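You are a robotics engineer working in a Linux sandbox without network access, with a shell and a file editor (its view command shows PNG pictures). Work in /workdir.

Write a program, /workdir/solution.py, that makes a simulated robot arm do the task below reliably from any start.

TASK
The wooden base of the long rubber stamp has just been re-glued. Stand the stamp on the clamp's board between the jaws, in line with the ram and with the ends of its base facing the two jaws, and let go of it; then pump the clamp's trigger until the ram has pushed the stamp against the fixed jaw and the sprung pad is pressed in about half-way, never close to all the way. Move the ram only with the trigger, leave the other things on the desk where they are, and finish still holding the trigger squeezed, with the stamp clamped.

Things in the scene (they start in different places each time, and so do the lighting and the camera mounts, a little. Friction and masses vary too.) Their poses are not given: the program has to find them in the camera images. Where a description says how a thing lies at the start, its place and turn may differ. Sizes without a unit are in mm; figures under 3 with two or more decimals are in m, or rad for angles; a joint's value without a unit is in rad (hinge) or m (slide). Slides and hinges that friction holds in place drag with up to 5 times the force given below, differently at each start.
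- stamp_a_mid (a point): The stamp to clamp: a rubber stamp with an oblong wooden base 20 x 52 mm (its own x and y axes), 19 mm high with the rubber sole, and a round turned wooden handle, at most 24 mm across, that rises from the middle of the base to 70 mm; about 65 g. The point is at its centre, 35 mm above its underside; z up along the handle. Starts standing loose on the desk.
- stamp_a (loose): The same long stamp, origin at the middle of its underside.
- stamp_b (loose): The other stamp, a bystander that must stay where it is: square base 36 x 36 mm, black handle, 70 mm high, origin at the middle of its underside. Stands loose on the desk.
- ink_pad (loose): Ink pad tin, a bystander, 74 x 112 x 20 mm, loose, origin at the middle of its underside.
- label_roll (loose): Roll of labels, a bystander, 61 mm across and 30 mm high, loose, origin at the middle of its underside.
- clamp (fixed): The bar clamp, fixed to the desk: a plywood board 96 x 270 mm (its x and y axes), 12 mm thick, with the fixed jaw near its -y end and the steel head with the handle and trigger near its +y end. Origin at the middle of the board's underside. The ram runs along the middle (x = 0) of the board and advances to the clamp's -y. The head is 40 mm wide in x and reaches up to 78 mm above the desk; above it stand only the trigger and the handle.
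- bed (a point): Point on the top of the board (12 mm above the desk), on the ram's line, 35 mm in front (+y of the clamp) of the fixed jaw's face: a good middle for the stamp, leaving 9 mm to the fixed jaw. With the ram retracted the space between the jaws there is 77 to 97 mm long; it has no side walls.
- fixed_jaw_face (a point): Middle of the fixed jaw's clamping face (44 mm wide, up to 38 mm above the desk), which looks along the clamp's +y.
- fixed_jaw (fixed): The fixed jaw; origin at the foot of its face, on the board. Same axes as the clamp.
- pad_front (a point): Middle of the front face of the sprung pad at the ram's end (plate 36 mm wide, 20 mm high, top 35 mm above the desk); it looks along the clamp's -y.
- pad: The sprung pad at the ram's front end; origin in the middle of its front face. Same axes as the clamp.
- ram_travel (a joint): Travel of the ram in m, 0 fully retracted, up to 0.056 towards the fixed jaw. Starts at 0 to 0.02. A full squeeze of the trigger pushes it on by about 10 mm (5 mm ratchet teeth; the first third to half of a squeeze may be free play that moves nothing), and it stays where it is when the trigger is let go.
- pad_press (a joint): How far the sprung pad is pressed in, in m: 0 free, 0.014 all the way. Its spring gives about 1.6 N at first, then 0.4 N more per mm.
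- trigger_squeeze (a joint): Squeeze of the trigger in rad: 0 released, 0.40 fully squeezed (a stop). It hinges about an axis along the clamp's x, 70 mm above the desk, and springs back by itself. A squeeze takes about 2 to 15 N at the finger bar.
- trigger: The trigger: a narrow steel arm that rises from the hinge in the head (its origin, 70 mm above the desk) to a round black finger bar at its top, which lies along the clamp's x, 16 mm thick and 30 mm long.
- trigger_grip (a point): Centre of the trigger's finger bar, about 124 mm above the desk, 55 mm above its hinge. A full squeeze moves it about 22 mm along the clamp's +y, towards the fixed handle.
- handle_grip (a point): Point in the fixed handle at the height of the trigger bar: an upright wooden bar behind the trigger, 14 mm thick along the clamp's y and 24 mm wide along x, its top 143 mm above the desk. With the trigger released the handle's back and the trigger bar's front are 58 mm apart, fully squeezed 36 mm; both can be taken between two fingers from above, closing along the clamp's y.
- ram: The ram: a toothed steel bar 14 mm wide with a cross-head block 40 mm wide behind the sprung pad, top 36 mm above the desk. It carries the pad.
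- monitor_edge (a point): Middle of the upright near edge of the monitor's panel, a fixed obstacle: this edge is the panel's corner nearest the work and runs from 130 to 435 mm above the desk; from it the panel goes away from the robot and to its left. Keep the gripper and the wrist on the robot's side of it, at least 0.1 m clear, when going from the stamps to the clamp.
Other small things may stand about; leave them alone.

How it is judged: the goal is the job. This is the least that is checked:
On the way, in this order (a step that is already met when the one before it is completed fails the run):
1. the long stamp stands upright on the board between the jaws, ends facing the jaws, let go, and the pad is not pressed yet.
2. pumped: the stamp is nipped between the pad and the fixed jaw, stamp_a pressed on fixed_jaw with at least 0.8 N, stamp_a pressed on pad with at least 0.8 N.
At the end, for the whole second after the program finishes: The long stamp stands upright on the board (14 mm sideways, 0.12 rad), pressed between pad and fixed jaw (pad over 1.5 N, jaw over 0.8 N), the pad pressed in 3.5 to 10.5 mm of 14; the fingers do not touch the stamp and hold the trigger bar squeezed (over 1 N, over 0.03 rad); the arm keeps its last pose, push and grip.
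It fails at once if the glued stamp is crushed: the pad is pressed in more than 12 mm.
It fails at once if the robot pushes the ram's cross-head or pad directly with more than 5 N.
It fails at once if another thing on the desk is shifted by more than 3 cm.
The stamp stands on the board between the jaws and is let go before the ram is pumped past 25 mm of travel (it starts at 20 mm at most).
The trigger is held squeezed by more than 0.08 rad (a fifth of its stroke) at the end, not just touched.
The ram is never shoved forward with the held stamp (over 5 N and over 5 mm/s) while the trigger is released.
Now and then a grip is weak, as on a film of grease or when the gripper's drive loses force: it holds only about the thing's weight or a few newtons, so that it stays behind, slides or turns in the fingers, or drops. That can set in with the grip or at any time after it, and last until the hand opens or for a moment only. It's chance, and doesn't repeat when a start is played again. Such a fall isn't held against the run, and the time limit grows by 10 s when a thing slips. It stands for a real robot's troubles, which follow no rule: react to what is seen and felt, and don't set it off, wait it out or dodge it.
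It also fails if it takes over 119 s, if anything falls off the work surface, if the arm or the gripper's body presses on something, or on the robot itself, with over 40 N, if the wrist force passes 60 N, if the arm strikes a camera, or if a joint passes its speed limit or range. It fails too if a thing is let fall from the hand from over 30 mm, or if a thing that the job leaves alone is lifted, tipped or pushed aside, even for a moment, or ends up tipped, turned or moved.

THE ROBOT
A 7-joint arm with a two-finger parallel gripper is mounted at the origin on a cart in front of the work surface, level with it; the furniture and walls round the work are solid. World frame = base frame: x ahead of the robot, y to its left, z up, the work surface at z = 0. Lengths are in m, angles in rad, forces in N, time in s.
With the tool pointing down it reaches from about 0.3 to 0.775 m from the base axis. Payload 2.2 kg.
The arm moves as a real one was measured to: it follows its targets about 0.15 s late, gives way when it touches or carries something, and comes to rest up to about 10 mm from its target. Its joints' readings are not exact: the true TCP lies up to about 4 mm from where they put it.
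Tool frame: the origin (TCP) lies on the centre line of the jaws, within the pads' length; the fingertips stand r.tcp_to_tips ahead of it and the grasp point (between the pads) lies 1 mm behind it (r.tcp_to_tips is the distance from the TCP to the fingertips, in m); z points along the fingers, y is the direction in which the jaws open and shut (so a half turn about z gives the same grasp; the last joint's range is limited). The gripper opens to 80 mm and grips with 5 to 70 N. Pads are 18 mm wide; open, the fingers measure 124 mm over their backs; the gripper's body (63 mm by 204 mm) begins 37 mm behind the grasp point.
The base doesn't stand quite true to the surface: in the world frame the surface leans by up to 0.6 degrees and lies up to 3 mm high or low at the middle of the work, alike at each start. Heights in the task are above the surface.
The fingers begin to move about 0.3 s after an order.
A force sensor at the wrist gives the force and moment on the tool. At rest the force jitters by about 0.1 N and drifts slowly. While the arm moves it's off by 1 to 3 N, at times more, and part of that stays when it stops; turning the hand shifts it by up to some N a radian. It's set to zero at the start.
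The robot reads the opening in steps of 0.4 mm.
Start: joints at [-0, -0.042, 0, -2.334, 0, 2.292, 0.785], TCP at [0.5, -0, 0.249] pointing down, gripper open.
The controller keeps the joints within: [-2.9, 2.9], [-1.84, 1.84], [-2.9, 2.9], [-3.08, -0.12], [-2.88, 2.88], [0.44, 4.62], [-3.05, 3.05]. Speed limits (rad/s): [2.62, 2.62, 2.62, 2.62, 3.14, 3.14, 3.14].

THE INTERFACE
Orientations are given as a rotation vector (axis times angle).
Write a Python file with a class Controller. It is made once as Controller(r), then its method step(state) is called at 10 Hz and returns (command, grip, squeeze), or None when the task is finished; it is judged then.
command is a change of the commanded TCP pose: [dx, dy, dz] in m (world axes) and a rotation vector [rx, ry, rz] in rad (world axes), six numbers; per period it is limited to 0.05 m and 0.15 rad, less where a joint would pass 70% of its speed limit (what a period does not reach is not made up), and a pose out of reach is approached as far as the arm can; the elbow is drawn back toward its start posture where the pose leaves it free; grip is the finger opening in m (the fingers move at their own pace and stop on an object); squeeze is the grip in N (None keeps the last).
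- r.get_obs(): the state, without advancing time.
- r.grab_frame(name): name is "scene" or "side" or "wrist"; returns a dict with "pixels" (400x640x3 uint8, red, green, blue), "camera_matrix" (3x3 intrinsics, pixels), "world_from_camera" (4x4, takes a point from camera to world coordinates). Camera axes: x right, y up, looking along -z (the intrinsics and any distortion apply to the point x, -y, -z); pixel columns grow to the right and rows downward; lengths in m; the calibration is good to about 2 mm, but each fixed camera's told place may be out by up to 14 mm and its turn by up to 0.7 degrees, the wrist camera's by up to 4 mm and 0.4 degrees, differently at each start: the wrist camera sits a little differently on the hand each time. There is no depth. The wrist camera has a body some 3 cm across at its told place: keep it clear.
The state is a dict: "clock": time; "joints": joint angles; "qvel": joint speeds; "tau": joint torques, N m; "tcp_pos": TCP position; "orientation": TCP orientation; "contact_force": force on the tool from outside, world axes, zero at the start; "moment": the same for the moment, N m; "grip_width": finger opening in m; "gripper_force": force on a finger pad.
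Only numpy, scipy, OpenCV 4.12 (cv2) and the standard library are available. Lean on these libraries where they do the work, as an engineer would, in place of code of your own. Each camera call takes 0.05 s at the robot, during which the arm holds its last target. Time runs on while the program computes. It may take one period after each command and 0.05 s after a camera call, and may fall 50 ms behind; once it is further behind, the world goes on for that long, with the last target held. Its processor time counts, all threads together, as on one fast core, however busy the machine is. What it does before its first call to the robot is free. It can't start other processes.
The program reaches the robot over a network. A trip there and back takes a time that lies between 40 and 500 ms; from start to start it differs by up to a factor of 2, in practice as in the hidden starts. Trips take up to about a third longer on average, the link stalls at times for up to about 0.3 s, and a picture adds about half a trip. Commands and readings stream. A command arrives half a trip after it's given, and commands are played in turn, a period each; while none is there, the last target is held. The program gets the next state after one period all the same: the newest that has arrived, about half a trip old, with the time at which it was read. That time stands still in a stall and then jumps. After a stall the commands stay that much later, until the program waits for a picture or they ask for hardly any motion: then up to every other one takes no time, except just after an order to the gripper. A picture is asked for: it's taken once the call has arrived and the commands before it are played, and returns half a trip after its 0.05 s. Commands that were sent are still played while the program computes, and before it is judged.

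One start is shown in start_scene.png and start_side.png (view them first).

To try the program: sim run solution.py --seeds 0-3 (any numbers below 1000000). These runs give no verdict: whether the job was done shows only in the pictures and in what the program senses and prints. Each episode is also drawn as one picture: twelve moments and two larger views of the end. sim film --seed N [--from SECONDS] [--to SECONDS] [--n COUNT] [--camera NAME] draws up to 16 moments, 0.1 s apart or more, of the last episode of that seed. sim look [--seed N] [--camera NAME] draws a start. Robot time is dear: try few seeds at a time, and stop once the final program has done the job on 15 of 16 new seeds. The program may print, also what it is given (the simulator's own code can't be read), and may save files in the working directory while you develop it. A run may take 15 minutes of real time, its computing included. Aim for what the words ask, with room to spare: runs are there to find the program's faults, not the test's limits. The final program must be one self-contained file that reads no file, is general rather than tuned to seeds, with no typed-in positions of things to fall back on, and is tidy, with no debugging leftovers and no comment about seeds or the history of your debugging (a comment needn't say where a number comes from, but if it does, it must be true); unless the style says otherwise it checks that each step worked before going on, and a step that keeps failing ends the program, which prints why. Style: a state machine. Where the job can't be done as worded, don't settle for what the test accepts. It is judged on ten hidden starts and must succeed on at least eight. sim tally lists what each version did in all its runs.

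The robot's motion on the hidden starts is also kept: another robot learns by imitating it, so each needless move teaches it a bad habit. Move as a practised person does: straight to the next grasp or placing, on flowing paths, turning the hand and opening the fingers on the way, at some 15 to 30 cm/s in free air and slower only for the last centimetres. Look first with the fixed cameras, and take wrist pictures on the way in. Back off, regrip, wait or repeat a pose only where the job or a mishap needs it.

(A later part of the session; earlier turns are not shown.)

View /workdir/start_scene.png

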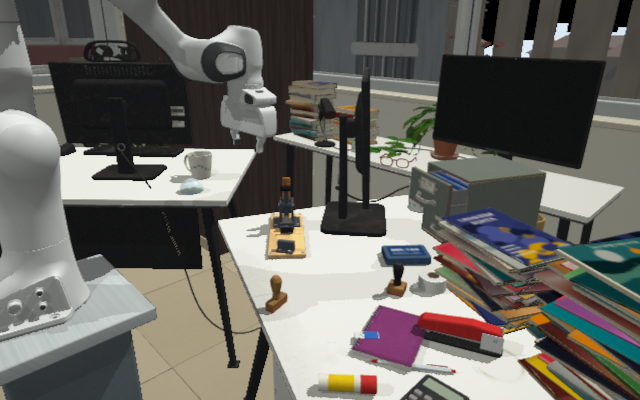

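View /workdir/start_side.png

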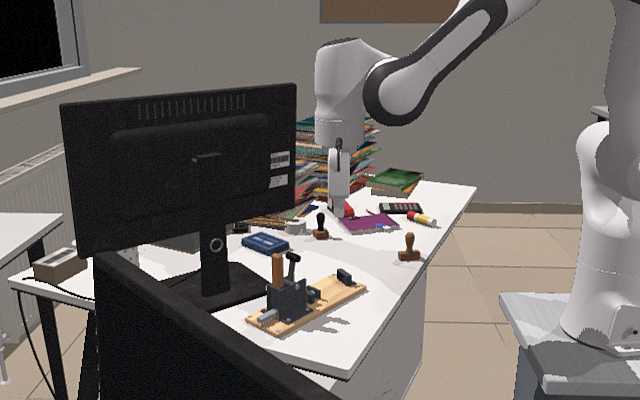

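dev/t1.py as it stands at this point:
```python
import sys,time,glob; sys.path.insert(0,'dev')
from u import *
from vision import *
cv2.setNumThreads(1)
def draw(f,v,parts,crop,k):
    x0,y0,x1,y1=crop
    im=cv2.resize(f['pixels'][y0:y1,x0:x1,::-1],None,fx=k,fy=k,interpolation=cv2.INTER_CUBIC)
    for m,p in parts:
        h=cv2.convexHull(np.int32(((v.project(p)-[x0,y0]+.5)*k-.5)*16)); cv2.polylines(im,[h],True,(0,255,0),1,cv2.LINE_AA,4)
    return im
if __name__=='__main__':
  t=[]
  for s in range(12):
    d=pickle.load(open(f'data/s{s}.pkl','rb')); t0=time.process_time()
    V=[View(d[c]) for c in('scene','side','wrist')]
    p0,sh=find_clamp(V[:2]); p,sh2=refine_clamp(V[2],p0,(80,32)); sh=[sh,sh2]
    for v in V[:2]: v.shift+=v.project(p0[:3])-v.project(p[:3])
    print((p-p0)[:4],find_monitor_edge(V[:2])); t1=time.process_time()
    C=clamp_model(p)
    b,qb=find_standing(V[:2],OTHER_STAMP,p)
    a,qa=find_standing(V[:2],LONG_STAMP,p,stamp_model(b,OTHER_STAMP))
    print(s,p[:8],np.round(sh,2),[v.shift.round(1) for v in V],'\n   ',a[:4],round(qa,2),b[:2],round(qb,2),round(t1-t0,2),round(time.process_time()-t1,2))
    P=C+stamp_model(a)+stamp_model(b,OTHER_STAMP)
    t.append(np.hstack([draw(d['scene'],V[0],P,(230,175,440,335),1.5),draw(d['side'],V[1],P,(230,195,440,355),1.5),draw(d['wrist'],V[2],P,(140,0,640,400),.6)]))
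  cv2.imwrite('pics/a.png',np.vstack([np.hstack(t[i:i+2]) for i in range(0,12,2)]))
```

```bash
cd /workdir; cat >> dev/vision.py <<'E'


def nip_y(p):
    """The y of the cross-head's front at which the pad just nips the stamp against the jaw."""
    return p[5] + 9 * MM * abs(np.tan(p[6])) + 52 * MM + PAD_STANDOFF


def measure_ram(wrist, p, least, most, hand):
    """The clamp's parameters with the ram and pad as seen from the trigger, the ram having gone
    on by between `least` and `most`, and the share of their outline found."""
    def with_ram(y):
        return np.r_[p[:7], y, np.clip(nip_y(p) - y, 0, .014), p[9]]

    def stamp(q):
        return moved(LONG_STAMP, q[:3] + yaw_matrix(q[3]) @ [0, q[7] - PAD_STANDOFF + q[8] - 26 * MM, BOARD_TOP],
                     yaw_matrix(q[3]))

    def moving(q):
        return clamp_model(q)[6:9]

    p, _ = fit(clamp_model, with_ram(p[7] - (least + most) / 2), [.002, .002, .001, .01, 0, 0, 0, 0, 0, 0],
               [wrist], [0], (6, 3), hand)
    options = [with_ram(y) for y in p[7] + np.arange(least - most, most - least + MM, 3 * MM) / 2]
    spot = wrist.project(np.vstack([v for q in (options[0], options[-1]) for _, v in moving(q)[::2]]))
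    corner, end = np.maximum(spot.min(0), 0).astype(int), np.minimum(spot.max(0), wrist.size[::-1]).astype(int)
    seen = wrist.colour[corner[1]:end[1], corner[0]:end[0], 1]
    p = max(options, key=lambda q: np.corrcoef(
        LOOK[wrist.render(clamp_model(q), corner, seen.shape), 1].ravel(), seen.ravel())[0, 1])
    p, (share,) = fit(moving, p, [0, 0, 0, 0, 0, 0, 0, .003, .003, 0], [wrist], [0], (5, 3, 2),
                      clamp_model(p)[:6] + stamp(p))
    return p, share
E
cat > dev/t2.py <<'E'
import sys; sys.path.insert(0,'dev')
from t1 import *
log,fr=pickle.load(open('data/r3.pkl','rb'))
p=np.array([ 0.5313,-0.0775,-0.0014,-0.5782,-0.0002,-0.1103,-0.2962,-0.0025,0,0])+[ 0.0026,0,0,0,0,-0.002,0,-.002,0,0]
ims=[]
for x in fr[5:]:
    v=View(x['f']); t0=time.process_time(); p[9]=(.058-min(x['st']['grip_width'],.058))/.055
    p,sh=measure_ram(v,p,-.003,.016,[])
    print(round(x['st']['grip_width'],4),p*1000,round(1000*(nip_y(p)-p[7]),1),round(sh,2),round(time.process_time()-t0,2))
    ims.append(draw(x['f'],v,clamp_model(p)[6:9],(50,130,260,260),3))
ims.append(ims[0]*0)
cv2.imwrite('pics/a.png',np.vstack([np.hstack(ims[i:i+3]) for i in range(0,12,3)]))
for st,g,tr,gr,cur in log:
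  if 4<st['clock']<31: print('%.2f'%st['clock'],cur[:6],np.round((st['tcp_pos']-g[:3])*1000,1),np.round(g[2]*1000),np.round(tr*1000).astype(int),'%.1f %.1f %.1f'%(gr*1000,st['grip_width']*1000,st['gripper_force']),np.round(st['contact_force'],1))
E
OPENBLAS_NUM_THREADS=1 python3 dev/t2.py
```

View /workdir/pics/a.png

```text
0.0801 [ 533.6605  -77.499    -0.9497 -577.3436   -0.2    -112.3    -296.2      -4.4071    0.3999    0.    ] -31.6 0.83 0.04
0.0355 [ 533.696   -77.5086   -0.8057 -576.6908   -0.2    -112.3    -296.2     -15.7789   -0.0435  408.5091] -20.3 0.65 0.03
0.0601 [ 533.8723  -76.9785   -0.4837 -575.7079   -0.2    -112.3    -296.2     -15.624    -0.128     0.    ] -20.4 0.59 0.04
0.0355 [ 533.7279  -77.3294   -0.3588 -577.4241   -0.2    -112.3    -296.2     -25.5232   -0.6241  408.5091] -10.5 0.65 0.04
0.0601 [ 533.8844  -76.9939   -0.3942 -576.1943   -0.2    -112.3    -296.2     -26.5833    0.3265    0.    ] -9.5 0.71 0.04
0.0355 [ 533.7502  -77.353    -0.3555 -576.7123   -0.2    -112.3    -296.2     -35.6112    2.5414  408.5091] -0.4 0.67 0.04
0.0601 [ 535.4106  -76.8367   -3.1985 -570.0275   -0.2    -112.3    -296.2     -38.1715    2.3375    0.    ] 2.1 0.92 0.05
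0.0465 [ 535.5035  -77.0547   -3.5314 -568.6936   -0.2    -112.3    -296.2     -43.5149    7.4375  209.2   ] 7.5 0.91 0.04
0.0435 [ 535.4407  -77.128    -3.5496 -568.7048   -0.2    -112.3    -296.2     -45.2713    9.1872  264.1818] 9.2 0.93 0.03
0.0404 [ 535.8045  -77.1597   -4.285  -567.9713   -0.2    -112.3    -296.2     -47.3734   10.5756  319.1636] 11.3 0.87 0.04
0.0601 [ 535.8576  -76.874    -4.1648 -568.0663   -0.2    -112.3    -296.2     -47.272    10.6227    0.    ] 11.2 0.88 0.04
4.18 grasp [0.5 1.2 2.2] 102.0 [ 1  0  0 12 -2  6] 56.0 55.9 0.0 [-0.2  0.2 -0.5]
4.30 grasp [0.3 2.1 6.4] 97.0 [ 1  0  0 15  0  8] 56.0 55.9 0.0 [-0.3  0.2  0.1]
4.36 grasp [ 0.6  3.5 13.3] 90.0 [ 1  0  0 17  1  9] 56.0 55.9 0.0 [-0.3 -0.3 -0.2]
4.49 grasp [ 0.8  5.  21.8] 82.0 [ 1 -1  0 18  1 10] 56.0 55.9 0.0 [-0.3  0.4  0.1]
4.61 grasp [ 0.4  5.3 30.6] 73.0 [ 1 -1  0 17  1 10] 56.0 55.9 0.0 [-0.1  0.1  0.1]
4.71 grasp [-0.5  5.  38.1] 64.0 [ 1 -1  0 16  2 10] 56.0 55.9 0.0 [0.1 0.5 0.1]
4.77 grasp [-1.2  4.8 43.1] 57.0 [ 2 -1  0 16  3 11] 56.0 55.9 0.0 [-0.8  0.2 -0.1]
4.89 grasp [-2.9  4.5 40.1] 53.0 [ 2 -1  0 15  2 12] 56.0 55.9 0.0 [-0.1  1.3 -0.4]
5.00 grasp [-4.   4.8 33.4] 51.0 [ 3 -2  0 13  0 12] 56.0 55.9 0.0 [-0.4 -0.3 -0.5]
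5.09 grasp [-4.7  5.5 25.4] 51.0 [ 3 -3  0  9 -3 13] 56.0 55.9 0.0 [-0.5 -0.8 -0.1]
5.21 grasp [-4.4  5.8 15.4] 51.0 [ 4 -4  0  5 -6 14] 56.0 55.9 0.0 [-0.8 -0.7 -0.7]
5.31 grasp [-3.7  5.5  8.3] 51.0 [ 4 -4  0  1 -9 14] 56.0 55.9 0.0 [ 0.3 -0.3 -1. ]
5.39 grasp [-2.8  5.   4.4] 51.0 [  4  -5   1  -2 -11  15] 56.0 55.9 0.0 [-0.3  0.2 -0.3]
5.49 grasp [-1.4  4.1  2.5] 51.0 [  4  -5   0  -4 -11  15] 56.0 55.9 0.0 [ 0.  -0.  -0.9]
5.60 grasp [-0.2  2.9  2.9] 51.0 [  4  -5   0  -5 -10  16] 56.0 55.9 0.0 [-0.3  0.1 -0. ]
5.67 grasp [0.4 2.  3.4] 51.0 [  4  -5  -1  -6 -10  17] 0.0 55.9 0.0 [ 0.1 -0.1  0.1]
5.79 grasp [0.8 0.9 3.7] 51.0 [  3  -5  -2  -7 -10  17] 0.0 55.9 0.0 [-0.4  0.1 -0.3]
5.88 grasp [1.  0.3 3.9] 51.0 [  3  -5  -2  -9 -10  16] 0.0 55.9 0.0 [-0.5  0.7 -0.2]
6.00 grasp [ 1.1 -0.1  3.9] 51.0 [  3  -5  -3 -10 -11  15] 0.0 55.9 0.0 [-0.8  0.  -0.3]
6.09 grasp [ 1.1 -0.2  3.4] 51.0 [  3  -5  -3 -11 -11  14] 0.0 55.9 0.0 [-0.4  0.1 -0.1]
6.19 grasp [ 1.  -0.2  2.4] 51.0 [  3  -5  -3 -12 -11  12] 0.0 55.9 0.0 [-0.1  0.1  0.2]
6.30 grasp [ 0.9 -0.3  1.4] 51.0 [  3  -5  -3 -13 -12  11] 0.0 53.3 0.0 [-0.5 -0.   0. ]
6.38 grasp [ 1.  -0.4  0.9] 51.0 [  3  -5  -3 -13 -12   9] 0.0 46.1 0.0 [-0.2  0.2 -0.3]
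6.46 grasp [ 1.  -0.5  0.6] 51.0 [  3  -4  -3 -14 -12   8] 0.0 38.6 0.0 [-0.1  0.1 -0.3]
6.59 grasp [ 1.1 -0.8  0.6] 51.0 [  3  -4  -3 -14 -11   6] 0.0 25.3 0.1 [-0.2  0.3  0.3]
6.67 carry [ 1.5 -1.1  0. ] 51.0 [  2  -4  -3 -15 -11   4] 0.0 21.5 29.9 [-0.2  0.4  0.3]
6.81 carry [ 4.1 -2.7 -4.7] 56.0 [  2  -4  -3 -16 -11   1] 0.0 21.5 29.9 [-0.4  0.7  0.4]
6.91 carry [ 10.4  -6.7 -16.2] 68.0 [  2  -4  -3 -16 -12   0] 0.0 21.5 29.9 [-0.4  0.2  0.4]
7.01 carry [ 20.3 -14.5 -33.7] 85.0 [  2  -4  -3 -16 -12  -1] 0.0 21.5 29.9 [-0.4  0.4  0.6]
7.11 carry [ 31.9 -26.5 -53.6] 105.0 [  2  -4  -3 -16 -12  -1] 0.0 21.5 29.9 [-0.6  0.7  1.2]
7.20 carry [ 42.8 -41.4 -71.4] 123.0 [  2  -4  -3 -17 -12  -1] 0.0 21.5 29.9 [-0.5  0.7  1.2]
7.31 carry [ 51.4 -58.5 -85.5] 137.0 [  2  -4  -3 -16 -12  -1] 0.0 21.5 29.9 [-0.  -0.6 -2. ]
7.40 carry [ 56.1 -76.  -92.1] 148.0 [  2  -4  -3 -16 -12  -1] 0.0 21.5 29.9 [-0.2 -0.3 -3.2]
7.48 carry [ 57.7 -92.6 -88.9] 156.0 [  2  -4  -3 -16 -12  -1] 0.0 21.5 29.9 [ 1.1 -0.1 -1.8]
7.60 carry [  53.5 -102.5  -70. ] 161.0 [  2  -4  -3 -15 -11  -1] 0.0 21.5 29.9 [-0.4 -1.4 -0.4]
7.71 carry [  45.5 -105.   -49.5] 163.0 [  2  -4  -3 -15 -10  -1] 0.0 21.5 29.9 [-0.4 -1.2 -0.2]
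7.80 carry [  36.6 -105.9  -34.2] 164.0 [  2  -4  -3 -14  -9  -1] 0.0 21.5 29.9 [-1.9 -3.3  1. ]
7.88 carry [  27.7 -107.   -22.3] 162.0 [  2  -4  -3 -14  -8  -1] 0.0 21.5 29.9 [-0.8 -1.   2. ]
8.00 carry [  16.  -100.4  -10.1] 158.0 [  2  -4  -3 -13  -7  -1] 0.0 21.5 29.9 [-1.6 -0.2 -0. ]
8.10 carry [  6.  -96.9  -0.9] 154.0 [  2  -4  -3 -14  -6  -1] 0.0 21.5 29.9 [-0.3 -0.  -0.1]
8.18 carry [ -3.4 -95.7   7.3] 147.0 [  1  -4  -3 -14  -6  -1] 0.0 21.5 29.9 [-1.3 -1.5 -0.6]
8.30 carry [-14.7 -86.2  15.7] 139.0 [  1  -4  -3 -14  -6  -1] 0.0 21.5 29.9 [-2.2  0.9  1.7]
8.40 carry [-27.9 -77.9  23.7] 130.0 [  1  -4  -3 -15  -7  -1] 0.0 21.5 29.9 [-1.7 -1.9  0.6]
8.50 carry [-44.1 -65.5  31.4] 120.0 [  1  -4  -3 -16  -8  -1] 0.0 21.5 29.9 [-0.1 -0.2  0.4]
8.57 carry [-59.8 -51.1  36.8] 112.0 [  1  -4  -3 -17  -9  -1] 0.0 21.5 29.9 [ 0.8 -0.3 -0.8]
8.66 carry [-69.  -33.   38.2] 107.0 [  1  -4  -3 -17 -10  -1] 0.0 21.5 29.9 [-1.   1.2 -0.8]
8.81 carry [-65.3  -8.2  34.3] 106.0 [  1  -4  -3 -17 -10  -1] 0.0 21.5 29.9 [-1.3 -0.6  0.4]
8.90 carry [-57.8   3.   28.4] 106.0 [  1  -4  -3 -16 -10  -1] 0.0 21.5 29.9 [-0.8 -0.7 -1.6]
9.01 carry [-42.7   9.8  20. ] 106.0 [  1  -5  -3 -15 -10  -1] 0.0 21.5 29.9 [-0.   0.3 -1.5]
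9.11 place [-26.    9.2  12.4] 105.0 [  1  -4  -2 -15  -8   6] 0.0 21.5 29.9 [ 1.1  0.8 -1.7]
9.66 place [-1.5 -2.1 -1.5] 104.0 [  2  -3  -1 -15  -7  10] 0.0 21.5 29.9 [-0.8 -0.1 -0.9]
9.76 place [-2.1 -2.4  2.3] 100.0 [  2  -3  -1 -15  -7  13] 0.0 21.5 29.9 [-0.7 -0.1 -0.6]
9.88 place [-3.  -3.   8.4] 94.0 [  2  -3   0 -14  -6  15] 0.0 21.5 29.9 [-0.7 -0.5 -0.6]
9.96 place [-3.4 -3.1 16. ] 86.0 [  2  -3   0 -14  -6  16] 0.0 21.5 29.9 [-1.  -0.5 -1.1]
10.05 place [-3.1 -2.5 23.9] 79.0 [  2  -3   0 -14  -5  15] 0.0 21.5 29.9 [-0.7  0.1 -1.2]
10.18 place [-2.8 -1.4 31.3] 71.0 [  2  -3   0 -13  -5  15] 0.0 21.5 29.9 [-0.8 -0.1 -0.6]
10.27 place [-3.4 -0.7 36. ] 65.0 [  2  -3   0 -13  -5  16] 0.0 21.5 29.9 [-0.3 -0.9 -0.1]
10.38 place [-4.9  0.4 34.3] 61.0 [  3  -3   0 -13  -7  16] 0.0 21.5 29.9 [-1.2  0.6 -0.4]
10.46 place [-5.3  0.8 30.5] 59.0 [  4  -3   0 -13  -9  17] 0.0 21.5 29.9 [-2.  -0.5 -0.7]
10.57 place [-5.4  0.9 22. ] 59.0 [  5  -3   0 -14 -11  18] 0.0 21.5 29.9 [-0.8  0.4 -1.1]
10.67 place [-5.2  0.6 14.4] 59.0 [  5  -3   0 -14 -11  18] 0.0 21.5 29.9 [-1.  -0.4 -1.6]
10.78 place [-4.5  0.3  7. ] 59.0 [  5  -3   0 -14 -11  18] 0.0 21.5 29.9 [-1.4  0.3 -1.7]
10.85 place [-3.7  0.   4.1] 59.0 [  5  -3   0 -14 -11  18] 0.0 21.5 29.6 [-1.9  0.7  4.1]
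10.95 place [-1.9 -0.8  4.3] 59.0 [  5  -3   0 -14 -11  18] 0.0 21.5 29.9 [-0.7 -0.  -0.9]
11.08 place [-1.  -0.9  4.1] 59.0 [  5  -3   0 -14 -11  18] 0.0 21.5 29.9 [-1.   0.   0.3]
11.18 place [-0.9 -0.9  4.1] 59.0 [  5  -3   0 -14 -11  18] 0.0 21.5 29.9 [-1.1  0.3  0.9]
11.28 place [-0.8 -1.   4.1] 59.0 [  5  -3   0 -14 -11  18] 0.0 21.5 29.9 [-1.4  0.   1. ]
11.38 place [-0.8 -1.   4.1] 59.0 [  5  -3   0 -14 -11  18] 0.0 21.5 29.9 [-1.5  0.3  1.3]
11.48 place [-0.7 -1.1  4.2] 59.0 [  5  -3   0 -14 -11  18] 0.0 21.5 29.8 [-1.7 -0.   1.2]
11.53 place [-0.7 -1.1  4.2] 59.0 [  5  -3   0 -14 -11  18] 0.0 21.5 29.8 [-1.6  0.3  1.3]
11.67 place [-0.7 -1.1  4.2] 59.0 [  5  -3   0 -14 -11  18] 56.0 21.5 29.8 [-1.3  0.3  1.3]
11.78 place [-0.6 -1.2  4.2] 59.0 [  5  -3   0 -14 -11  18] 56.0 21.5 29.8 [-1.4  0.3  1.4]
11.88 place [-0.6 -1.2  4.2] 59.0 [  5  -3   0 -14 -11  18] 56.0 21.5 29.8 [-1.2  0.5  1.8]
11.97 place [-0.5 -1.3  4.2] 59.0 [  5  -3   0 -14 -11  18] 56.0 21.5 29.8 [-1.4  0.4  1.3]
12.07 place [-0.5 -1.3  4.2] 59.0 [  5  -3   0 -14 -11  18] 56.0 21.5 29.8 [-1.3  0.2  1.5]
12.18 place [-0.5 -1.4  4.2] 59.0 [  5  -3   0 -14 -11  18] 56.0 21.5 29.8 [-1.6  0.3  1.7]
12.28 place [-0.5 -1.6  4.1] 59.0 [  5  -3   0 -14 -11  18] 56.0 24.9 0.1 [-1.  -0.1  0.1]
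12.38 place [-0.8 -2.   3.6] 59.0 [  5  -3   0 -14 -11  18] 56.0 34.0 0.0 [-0.9 -0.  -0.3]
12.48 reach_ [-0.9 -2.2  2.7] 60.0 [  5  -3  -1 -10 -13  15] 80.0 43.8 0.0 [-0.9 -0.1 -0.3]
12.57 reach_ [-0.9 -2.2 -3.1] 66.0 [  5  -2  -2  -8 -15  13] 80.0 52.2 0.0 [-0.9 -0.2  0. ]
12.68 reach_ [ -1.3  -2.8 -17. ] 79.0 [  5  -2  -2  -6 -16  12] 80.0 55.6 0.0 [-0.8 -0.2 -0.4]
12.77 reach_ [ -3.1  -5.6 -38.5] 101.0 [  5  -2  -2  -5 -16  12] 80.0 55.9 0.0 [-0.7 -0.1 -0. ]
12.88 reach_ [ -7.4 -12.1 -62.8] 125.0 [  5  -2  -2  -5 -17  11] 80.0 55.9 0.0 [-0.9 -0.1 -0.3]
12.93 reach_ [-13.9 -22.2 -83.4] 146.0 [  5  -2  -2  -5 -17  11] 80.0 55.9 0.0 [-0.6  0.2 -0.5]
13.07 reach_ [-19.6 -35.4 -97.2] 161.0 [  5  -2  -2  -5 -17  11] 80.0 58.2 0.0 [-1.1 -0.8 -0.7]
13.18 reach_ [-22.7 -50.9 -99.1] 172.0 [  5  -2  -2  -4 -15  11] 80.0 67.7 0.0 [-0.7 -0.1 -2.3]
13.27 reach_ [-27.  -65.6 -91. ] 178.0 [  5  -2  -2  -3 -13  11] 80.0 76.0 0.0 [-2.3 -2.2 -2.8]
13.38 reach_ [-29.3 -74.  -64.1] 181.0 [  5  -2  -2  -2 -11  11] 80.0 79.8 0.0 [-0.5 -2.4  1.8]
13.48 reach_ [-33.2 -76.7 -37.7] 181.0 [ 5 -2 -2 -1 -9 11] 80.0 80.1 0.0 [ 0.9 -0.8  0.8]
13.58 reach_ [-35.8 -73.3 -15.8] 178.0 [ 5 -2 -2  0 -7 11] 80.0 80.1 0.0 [-2.2 -0.6 -1.7]
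13.68 reach_ [-34.2 -64.5  -1.2] 175.0 [ 5 -2 -2  1 -5 11] 80.0 80.1 0.0 [-1.  -0.6  0.7]
13.78 reach_ [-28.8 -51.2   8.1] 171.0 [ 5 -2 -2  2 -2 11] 80.0 80.1 0.0 [-1.3 -2.   2.2]
13.88 reach_ [-21.3 -35.6  12.9] 171.0 [ 5 -2 -3  3  1 11] 80.0 80.1 0.0 [-1.8 -2.2  0.6]
13.98 reach_ [-13.2 -20.5  13.5] 171.0 [ 5 -2 -3  3  5 11] 80.0 80.1 0.0 [-2.5  0.7  1. ]
14.07 reach_ [-6.6 -9.  10.6] 170.0 [ 4 -2 -2 -2  6 14] 80.0 80.1 0.0 [-3.4  0.5  1.4]
14.57 reach_ [ 3.8 -0.7 -1. ] 169.0 [ 3 -2 -1 -4  8 16] 80.0 80.1 0.0 [-0.7 -0.6 -0.2]
14.68 reach_ [ 3.9 -0.3  3.2] 165.0 [ 3 -1 -1 -6 10 17] 80.0 80.1 0.0 [-1.  -0.4 -0.2]
14.78 reach_ [4.  0.3 9.6] 158.0 [ 2 -1 -1 -8 12 18] 80.0 80.1 0.0 [-0.9 -0.4 -0.2]
14.85 reach_ [ 4.   0.8 17.5] 150.0 [ 2 -1 -1 -8 13 18] 80.0 80.1 0.0 [-1.3 -0.7 -0.1]
14.93 reach_ [ 3.8  1.1 25.5] 142.0 [ 2 -1 -1 -9 13 18] 80.0 80.1 0.0 [-1.2 -0.6 -0.1]
14.93 reach_ [ 3.8  1.1 33.5] 134.0 [  2  -1  -1 -10  13  19] 80.0 80.1 0.0 [-1.2 -0.6 -0.1]
15.18 reach_ [ 2.1  1.2 36.1] 128.0 [  2  -1  -1 -11  12  19] 80.0 80.1 0.0 [-0.5  0.1  0.9]
15.28 reach_ [ 0.7  0.9 35.7] 124.0 [  2  -1  -1 -12  10  19] 80.0 80.1 0.0 [-1.4 -0.8 -0.8]
15.37 reach_ [ 0.1  0.8 35.3] 122.0 [  2  -1  -1 -13   8  20] 80.0 80.1 0.0 [-0.3 -0.3  0.1]
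15.47 reach_ [-1.   0.6 32.2] 122.0 [  2  -2  -1 -14   5  20] 80.0 80.1 0.0 [-0.7 -0.1  0.4]
15.57 reach_ [-2.9  0.5 25.5] 122.0 [  3  -2  -1 -15  -1  21] 80.0 80.1 0.0 [-0.9 -0.6 -0.6]
15.68 reach_ [-3.8  0.4 16.1] 122.0 [  3  -2  -1 -16  -6  21] 80.0 80.1 0.0 [-0.2 -0.3 -0.5]
15.78 reach_ [-3.7  0.5  8. ] 122.0 [  4  -2  -1 -17 -11  21] 80.0 80.1 0.0 [-0.5 -0.5 -1. ]
15.87 reach_ [-3.4  0.4  3.2] 122.0 [  4  -2  -1 -17 -15  21] 80.0 80.1 0.0 [-0.7 -0.6 -1.1]
15.98 pump [-2.6  0.4  0.4] 122.0 [  4  -2  -1 -18 -18  21] 60.0 80.1 0.0 [-0.4 -1.2 -0.6]
16.04 pump [-2.2  0.3  0.4] 122.0 [  4  -2  -1 -18 -20  21] 60.0 80.1 0.0 [-1.4 -0.9 -0.2]
16.18 pump [-0.8  0.1  0.9] 122.0 [  4  -2  -1 -18 -21  21] 60.0 80.1 0.0 [-0.6 -1.1 -0.2]
16.28 pump [ 0.3 -0.   1.2] 122.0 [  4  -2  -2 -18 -21  21] 60.0 80.1 0.0 [-0.5 -0.7  0.2]
16.38 pump [ 1.1 -0.2  1.4] 122.0 [  4  -2  -2 -17 -22  21] 60.0 80.1 0.0 [-0.8 -0.8  0.1]
16.44 pump [ 1.4 -0.2  1.3] 122.0 [  3  -2  -2 -17 -23  21] 60.0 80.1 0.0 [-0.9 -0.3 -0.2]
16.58 pump [ 1.7 -0.3  0.9] 122.0 [  3  -2  -2 -17 -24  21] 60.0 80.1 0.0 [-1.1 -0.4 -0.2]
16.68 pump [ 1.8 -0.4  0.7] 122.0 [  3  -2  -2 -16 -24  21] 60.0 79.0 0.0 [-0.8 -0.7 -0.3]
16.78 pump [ 1.7 -0.5  0.4] 122.0 [  3  -1  -2 -15 -24  20] 60.0 70.7 0.0 [-0.7 -0.4 -0.3]
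16.88 pump [ 1.6 -0.6  0.1] 122.0 [  3  -1  -2 -14 -24  20] 60.0 62.4 0.0 [-0.8 -0.2 -0.7]
16.97 pump [ 1.3 -1.1 -0.2] 122.0 [  2  -1  -2 -13 -24  20] 60.0 60.5 0.3 [-1.5 -0.9  0.4]
17.07 pump [ 1.2 -1.3 -0.6] 122.0 [  2  -1  -2 -12 -24  20] 60.0 60.1 0.1 [-0.9 -0.5  0.1]
17.16 pump [ -4.9 -10.5  -0.8] 122.0 [  2  -1  -2 -12 -24  20] 34.0 60.1 0.0 [-0.7 -0.4 -0.3]
17.27 pump [ -4.9 -10.5  -0.9] 122.0 [  2  -1  -2 -12 -24  20] 34.0 60.1 0.1 [-0.7 -0.7 -0.4]
17.38 pump [ -5.  -10.5  -1. ] 122.0 [  2  -1  -2 -12 -24  20] 34.0 60.1 0.1 [-0.5 -0.7 -0. ]
17.48 pump [ -5.  -10.5  -1. ] 122.0 [  2  -1  -2 -12 -24  20] 34.0 60.1 0.1 [-0.8 -0.8 -0. ]
17.57 pump [ -5.  -10.5  -1.1] 122.0 [  2  -1  -2 -12 -24  20] 34.0 60.1 0.1 [-0.8 -0.4 -0. ]
17.66 pump [ -5.  -10.2  -1.1] 122.0 [  2  -1  -2 -12 -24  20] 34.0 60.1 0.7 [-1.3 -2.6  0.6]
17.78 pump [-3.6 -7.4 -0.2] 122.0 [  2  -1  -2 -12 -24  20] 34.0 60.1 4.4 [-2.4 -7.9 -1. ]
17.87 pump [-3.7 -8.  -0.5] 122.0 [  2  -1  -2 -12 -24  20] 34.0 59.7 3.8 [-5.9 -5.9  2.9]
17.98 pump [-3.7 -8.1 -0.1] 122.0 [  2  -1  -2 -12 -24  20] 34.0 51.0 10.1 [-0.5 -4.4  2.7]
18.08 pump [-1.3 -4.1  1.1] 122.0 [  2  -1  -2 -12 -24  20] 34.0 41.2 10.8 [ 4.  -0.6 -2.8]
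18.13 pump [-0.  -2.2  1.1] 122.0 [  2  -1  -2 -12 -24  20] 34.0 37.0 7.1 [ 2.3 -3.4  1.3]
18.28 pump [6.4 7.5 1.1] 122.0 [  2  -1  -2 -12 -24  20] 60.0 35.5 29.9 [ 0.7 -0.4  0.4]
18.89 pump [6.3 7.5 1.1] 122.0 [  2  -1  -2 -12 -24  20] 60.0 35.5 29.9 [-0.8 -0.4  3.4]
18.99 pump [6.3 7.5 1.1] 122.0 [  2  -1  -2 -12 -24  20] 60.0 35.5 29.9 [-0.8 -0.5  3.7]
19.05 pump [6.4 7.5 1.1] 122.0 [  2  -1  -2 -12 -24  20] 60.0 35.5 29.9 [-1.1 -0.3  3.4]
19.19 pump [6.2 7.2 1. ] 122.0 [  2  -1  -2 -12 -24  20] 60.0 35.5 29.8 [-0.3  5.9  4.9]
19.26 pump [6.2 7.2 1. ] 122.0 [  2  -1  -2 -12 -24  20] 60.0 35.5 29.8 [-0.1  5.9  5. ]
19.39 pump [4.9 3.9 0. ] 122.0 [  2  -1  -2 -12 -24  20] 60.0 43.1 0.7 [-0.1  0.5  0.7]
19.45 pump [ 3.8  1.5 -0.8] 122.0 [  2  -1  -2 -12 -24  20] 60.0 48.8 1.1 [-3.  -0.6  0.3]
19.57 pump [ 1.7 -1.9 -2.4] 122.0 [  2  -1  -2 -12 -24  20] 60.0 58.2 0.0 [-0.6 -0.6 -0.3]
19.68 pump [ 1.4 -2.2 -2.6] 122.0 [  2  -1  -2 -12 -24  20] 60.0 59.7 0.0 [-0.4 -0.2 -0. ]
19.78 pump [ 1.4 -2.1 -2.6] 122.0 [  2  -1  -2 -12 -24  20] 60.0 60.1 0.0 [-0.6 -0.7 -0.3]
19.86 pump [ 0.7 -3.1 -2.7] 122.0 [  2  -1  -2 -12 -24  20] 55.7 60.1 0.0 [-0.6 -0.5 -0.5]
20.38 pump [-0.4 -4.7 -2.7] 122.0 [  2  -1  -2 -12 -24  20] 51.3 60.1 0.0 [-0.9 -0.3 -0.1]
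20.43 pump [-1.6 -6.5 -2.7] 122.0 [  2  -1  -2 -12 -24  20] 47.0 60.1 0.0 [-0.8 -0.5  0. ]
20.57 pump [-2.8 -8.3 -2.6] 122.0 [  2  -1  -2 -12 -24  20] 42.7 60.1 0.0 [-0.8 -0.6 -0.1]
20.67 pump [-4.  -9.8 -2.6] 122.0 [  2  -1  -2 -12 -24  20] 38.3 60.1 0.2 [-0.9 -1.2 -0.2]
20.77 pump [ -4.5 -10.5  -2.6] 122.0 [  2  -1  -2 -12 -24  20] 34.0 60.1 0.7 [-1.1 -2.3  0.3]
20.88 pump [-4.2 -9.7 -2.4] 122.0 [  2  -1  -2 -12 -24  20] 34.0 56.3 0.9 [-1.2 -2.2  1.7]
20.96 pump [-3.7 -9.1 -1.8] 122.0 [  2  -1  -2 -12 -24  20] 34.0 52.9 9.2 [-1.6 -4.4  2.8]
21.07 pump [-2.5 -7.1 -1.1] 122.0 [  2  -1  -2 -12 -24  20] 34.0 48.4 8.1 [-2.2 -3.9 -0. ]
21.17 pump [-1.5 -5.3 -0.7] 122.0 [  2  -1  -2 -12 -24  20] 34.0 43.8 8.3 [ 1.5 -3.2 -2.9]
21.27 pump [-0.3 -3.5 -0.7] 122.0 [  2  -1  -2 -12 -24  20] 34.0 39.3 9.0 [ 4.1 -1.8 -3.7]
21.36 pump [ 0.5 -2.2 -0.8] 122.0 [  2  -1  -2 -12 -24  20] 34.0 36.3 7.9 [ 3.3 -1.  -2.3]
21.46 pump [ 0.7 -1.9 -0.8] 122.0 [  2  -1  -2 -12 -24  20] 34.0 35.5 29.9 [ 1.1 -0.7 -0.7]
21.57 pump [ 0.7 -1.9 -0.8] 122.0 [  2  -1  -2 -12 -24  20] 34.0 35.5 29.9 [ 0.9 -0.3 -1. ]
21.67 pump [ 0.7 -1.9 -0.8] 122.0 [  2  -1  -2 -12 -24  20] 34.0 35.5 29.8 [ 1.  -0.3 -0.9]
21.74 pump [ 0.7 -1.9 -0.8] 122.0 [  2  -1  -2 -12 -24  20] 34.0 35.5 29.8 [ 1.1 -0.6 -0.9]
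21.88 pump [ 1.4 -0.9 -0.8] 122.0 [  2  -1  -2 -12 -24  20] 38.3 35.5 29.8 [ 1.1 -0.4 -1. ]
22.34 pump [ 2.6  0.9 -0.8] 122.0 [  2  -1  -2 -12 -24  20] 42.7 35.5 29.8 [ 0.8 -0.3 -0.5]
22.41 pump [ 3.7  2.7 -0.8] 122.0 [  2  -1  -2 -12 -24  20] 47.0 35.5 29.8 [ 0.7 -0.5 -0.5]
22.54 pump [ 4.9  4.5 -0.8] 122.0 [  2  -1  -2 -12 -24  20] 51.3 35.5 29.8 [ 0.7  0.  -0.4]
22.62 pump [ 6.1  6.3 -0.8] 122.0 [  2  -1  -2 -12 -24  20] 55.7 35.5 29.8 [ 0.8  0.6 -0.3]
22.73 pump [ 6.7  7.2 -0.8] 122.0 [  2  -1  -2 -12 -24  20] 60.0 35.9 20.5 [-1.1  0.   1.7]
22.83 pump [ 6.4  6.1 -1.1] 122.0 [  2  -1  -2 -12 -24  20] 60.0 38.2 1.0 [-1.7  0.2  1.5]
22.94 pump [ 5.7  4.2 -1.6] 122.0 [  2  -1  -2 -12 -24  20] 60.0 42.3 0.4 [-1.2  0.   1.5]
23.02 pump [ 4.9  2.7 -2.1] 122.0 [  2  -1  -2 -12 -24  20] 60.0 46.1 0.4 [-0.7 -0.7 -0.1]
23.12 pump [ 4.3  1.6 -2.5] 122.0 [  2  -1  -2 -12 -24  20] 60.0 48.4 1.1 [-1.8 -1.   0.3]
23.21 pump [ 3.6  0.4 -3.1] 122.0 [  2  -1  -2 -12 -24  20] 60.0 51.4 0.2 [-0.7 -0.4 -0.1]
23.32 pump [ 2.9 -0.9 -3.6] 122.0 [  2  -1  -2 -12 -24  20] 60.0 57.1 0.4 [-0.7 -1.2 -0.8]
23.44 pump [ 2.4 -1.7 -3.9] 122.0 [  2  -1  -2 -12 -24  20] 60.0 59.7 0.2 [-0.7 -0.7 -0.5]
23.51 pump [ 2.4 -1.7 -3.9] 122.0 [  2  -1  -2 -12 -24  20] 60.0 60.1 0.2 [-1.  -1.  -0.8]
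23.59 pump [ 2.4 -1.7 -3.9] 122.0 [  2  -1  -2 -12 -24  20] 60.0 60.1 0.2 [-0.9 -0.8 -0.8]
23.72 pump [ 2.4 -1.7 -3.9] 122.0 [  2  -1  -2 -12 -24  20] 60.0 60.1 0.3 [-1.1 -0.7 -0.8]
23.81 pump [ 2.4 -1.7 -3.9] 122.0 [  2  -1  -2 -12 -24  20] 58.3 60.1 0.2 [-1.  -0.7 -0.6]
24.34 pump [ 2.  -2.3 -3.9] 122.0 [  2  -1  -2 -12 -24  20] 56.5 60.1 0.2 [-0.8 -0.7 -0.9]
24.44 pump [ 1.5 -3.  -3.9] 122.0 [  2  -1  -2 -12 -24  20] 54.8 60.1 0.3 [-1.1 -0.6 -0.5]
24.55 pump [ 1.  -3.7 -3.9] 122.0 [  2  -1  -2 -12 -24  20] 53.1 60.1 0.2 [-1.1 -0.8 -0.9]
24.62 pump [ 0.6 -4.5 -3.9] 122.0 [  2  -1  -2 -12 -24  20] 51.3 60.1 0.3 [-1.  -0.8 -0.8]
24.70 pump [ 0.1 -5.2 -3.9] 122.0 [  2  -1  -2 -12 -24  20] 49.6 60.1 0.3 [-0.8 -0.7 -0.6]
24.85 pump [-0.4 -5.9 -3.9] 122.0 [  2  -1  -2 -12 -24  20] 47.9 58.2 0.8 [-1.8 -1.8  1.2]
24.92 pump [-0.8 -6.7 -3.9] 122.0 [  2  -1  -2 -12 -24  20] 46.1 57.1 0.7 [-1.4 -1.7  1. ]
25.04 pump [-1.2 -7.  -3.8] 122.0 [  2  -1  -2 -12 -24  20] 44.4 55.2 1.3 [-0.9 -2.2  1.5]
25.12 pump [-1.4 -7.3 -3.6] 122.0 [  2  -1  -2 -12 -24  20] 42.7 53.7 11.6 [ 0.1 -1.2 -0.6]
25.25 pump [-1.5 -7.3 -3.5] 122.0 [  2  -1  -2 -12 -24  20] 40.9 52.2 11.1 [ 1.3 -2.3 -1.8]
25.35 pump [-1.6 -7.3 -3.3] 122.0 [  2  -1  -2 -12 -24  20] 39.2 50.7 10.4 [ 0.7 -2.7 -2. ]
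25.45 pump [-1.6 -7.3 -3.2] 122.0 [  2  -1  -2 -12 -24  20] 37.5 48.8 9.9 [ 0.7 -2.4 -1.8]
25.55 pump [-1.5 -7.1 -3. ] 122.0 [  2  -1  -2 -12 -24  20] 35.7 46.9 9.4 [ 0.9 -2.2 -2.1]
25.65 pump [-1.1 -6.4 -2.9] 122.0 [  2  -1  -2 -12 -24  20] 34.0 45.4 9.0 [ 1.  -2.5 -2.3]
25.74 pump [-0.7 -5.7 -2.8] 122.0 [  2  -1  -2 -12 -24  20] 34.0 43.8 8.3 [ 0.9 -3.  -1.3]
25.84 pump [-0.2 -4.9 -2.6] 122.0 [  2  -1  -2 -12 -24  20] 34.0 42.0 9.0 [ 0.7 -3.3 -0.8]
25.93 pump [ 0.1 -4.4 -2.6] 122.0 [  2  -1  -2 -12 -24  20] 34.0 40.4 10.3 [ 3.4 -2.1 -2.7]
26.05 pump [ 0.7 -3.4 -2.5] 122.0 [  2  -1  -2 -12 -24  20] 34.0 38.2 9.0 [ 2.1 -1.9 -4.3]
26.13 pump [ 1.1 -2.8 -2.5] 122.0 [  2  -1  -2 -12 -24  20] 34.0 37.0 9.2 [ 3.6 -1.5 -3. ]
26.25 pump [ 1.5 -2.4 -2.5] 122.0 [  2  -1  -2 -12 -24  20] 34.0 35.5 29.9 [ 1.7  0.  -3.1]
26.34 pump [ 1.5 -2.3 -2.5] 122.0 [  2  -1  -2 -12 -24  20] 34.0 35.5 29.9 [ 1.7 -1.1 -3.1]
26.45 pump [ 1.5 -2.3 -2.5] 122.0 [  2  -1  -2 -12 -24  20] 34.0 35.5 29.9 [ 1.6 -1.  -3. ]
26.54 pump [ 1.5 -2.3 -2.5] 122.0 [  2  -1  -2 -12 -24  20] 34.0 35.5 29.9 [ 1.6 -0.9 -2.9]
26.64 pump [ 1.5 -2.3 -2.5] 122.0 [  2  -1  -2 -12 -24  20] 34.0 35.5 29.9 [ 1.4 -0.9 -3. ]
26.74 pump [ 2.7 -0.5 -2.5] 122.0 [  2  -1  -2 -12 -24  20] 40.5 35.5 29.9 [ 1.4 -0.9 -3.1]
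27.24 pump [ 4.5  2.3 -2.5] 122.0 [  2  -1  -2 -12 -24  20] 47.0 35.5 29.9 [ 1.5 -1.2 -3. ]
27.34 pump [ 6.2  5.  -2.5] 122.0 [  2  -1  -2 -12 -24  20] 53.5 35.5 29.9 [ 1.6 -1.  -3.1]
27.43 pump [ 7.5  6.9 -2.5] 122.0 [  2  -1  -2 -12 -24  20] 60.0 35.5 29.9 [ 1.4 -0.6 -3.2]
27.54 pump [ 7.5  6.8 -2.5] 122.0 [  2  -1  -2 -12 -24  20] 60.0 35.5 29.9 [ 1.2  0.8 -3.4]
27.64 pump [ 7.4  6.7 -2.6] 122.0 [  2  -1  -2 -12 -24  20] 60.0 35.9 20.9 [ 0.1  0.5 -0.2]
27.72 pump [ 6.9  5.1 -2.8] 122.0 [  2  -1  -2 -12 -24  20] 60.0 39.3 2.1 [-1.8  1.7  3.6]
27.81 pump [ 6.1  3.2 -3.4] 122.0 [  2  -1  -2 -12 -24  20] 60.0 43.8 0.1 [-0.6 -1.   0.3]
27.94 pump [ 4.4  0.2 -4.6] 122.0 [  2  -1  -2 -12 -24  20] 60.0 51.8 0.3 [-0.6 -0.9 -1.3]
28.02 pump [ 3.8 -0.8 -5. ] 122.0 [  2  -1  -2 -12 -24  20] 60.0 57.1 0.3 [-0.9 -1.  -1. ]
28.14 pump [ 3.4 -1.3 -5.3] 122.0 [  2  -1  -2 -12 -24  20] 60.0 59.7 0.3 [-0.7 -1.  -1.2]
28.24 pump [ 3.4 -1.3 -5.3] 122.0 [  2  -1  -2 -12 -24  20] 60.0 60.1 0.3 [-1.  -0.7 -1.1]
28.32 pump [ 3.4 -1.4 -5.3] 122.0 [  2  -1  -2 -12 -24  20] 60.0 60.1 0.3 [-1.  -0.9 -0.9]
28.44 pump [ 3.4 -1.4 -5.3] 122.0 [  2  -1  -2 -12 -24  20] 60.0 60.1 0.3 [-0.8 -0.9 -1.1]
28.54 pump [ 3.  -2.  -5.3] 122.0 [  2  -1  -2 -12 -24  20] 56.5 60.1 0.3 [-0.7 -0.9 -1. ]
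29.00 pump [ 2.1 -3.5 -5.3] 122.0 [  2  -1  -2 -12 -24  20] 53.0 60.1 0.3 [-0.9 -0.6 -1.1]
29.12 pump [ 1.1 -4.9 -5.3] 122.0 [  2  -1  -2 -12 -24  20] 49.5 60.1 0.3 [-0.7 -0.8 -1. ]
29.22 pump [ 0.2 -6.4 -5.3] 122.0 [  2  -1  -2 -12 -24  20] 46.0 60.1 0.3 [-0.9 -0.9 -0.8]
29.32 pump [ 0.1 -6.4 -5.3] 122.0 [  2  -1  -2 -12 -24  20] 46.0 60.1 0.3 [-1.  -0.6 -0.9]
29.43 pump [ 0.1 -6.4 -5.3] 122.0 [  2  -1  -2 -12 -24  20] 46.0 60.1 0.3 [-1.1 -0.7 -1. ]
29.52 pump [ 0.2 -6.4 -5.3] 122.0 [  2  -1  -2 -12 -24  20] 46.0 57.8 0.7 [-1.5 -1.7  0.5]
29.59 pump [ 0.2 -6.3 -5.2] 122.0 [  2  -1  -2 -12 -24  20] 46.0 56.3 1.5 [-2.4 -3.2  2.1]
29.71 pump [ 0.7 -5.7 -4.8] 122.0 [  2  -1  -2 -12 -24  20] 46.0 52.2 13.4 [ 4.6 -1.6 -4.6]
29.82 pump [ 1.6 -4.1 -4.8] 122.0 [  2  -1  -2 -12 -24  20] 46.0 48.4 12.7 [ 5.5 -1.1 -6.2]
29.92 pump [ 2.1 -3.4 -4.8] 122.0 [  2  -1  -2 -12 -24  20] 46.0 46.5 13.5 [ 6.  -0.2 -6.8]
30.02 pump [ 2.2 -3.3 -4.8] 122.0 [  2  -1  -2 -12 -24  20] 46.0 46.5 13.6 [ 5.6 -0.1 -7.1]
30.12 pump [ 2.2 -3.3 -4.8] 122.0 [  2  -1  -2 -12 -24  20] 46.0 46.5 13.6 [ 6.  0. -7.]
30.20 pump [ 2.2 -3.3 -4.8] 122.0 [  2  -1  -2 -12 -24  20] 46.0 46.5 13.6 [ 5.8 -0.2 -7.2]
30.31 pump [ 1.4 -4.6 -4.8] 122.0 [  2  -1  -2 -12 -24  20] 43.0 46.5 13.6 [ 5.7 -0.  -7.2]
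30.82 pump [ 1.3 -4.6 -4.8] 122.0 [  2  -1  -2 -12 -24  20] 43.0 46.5 13.6 [ 5.9  0.  -7.1]
30.89 pump [ 1.4 -4.6 -4.8] 122.0 [  2  -1  -2 -12 -24  20] 43.0 46.5 13.6 [ 6. -0. -7.]
```

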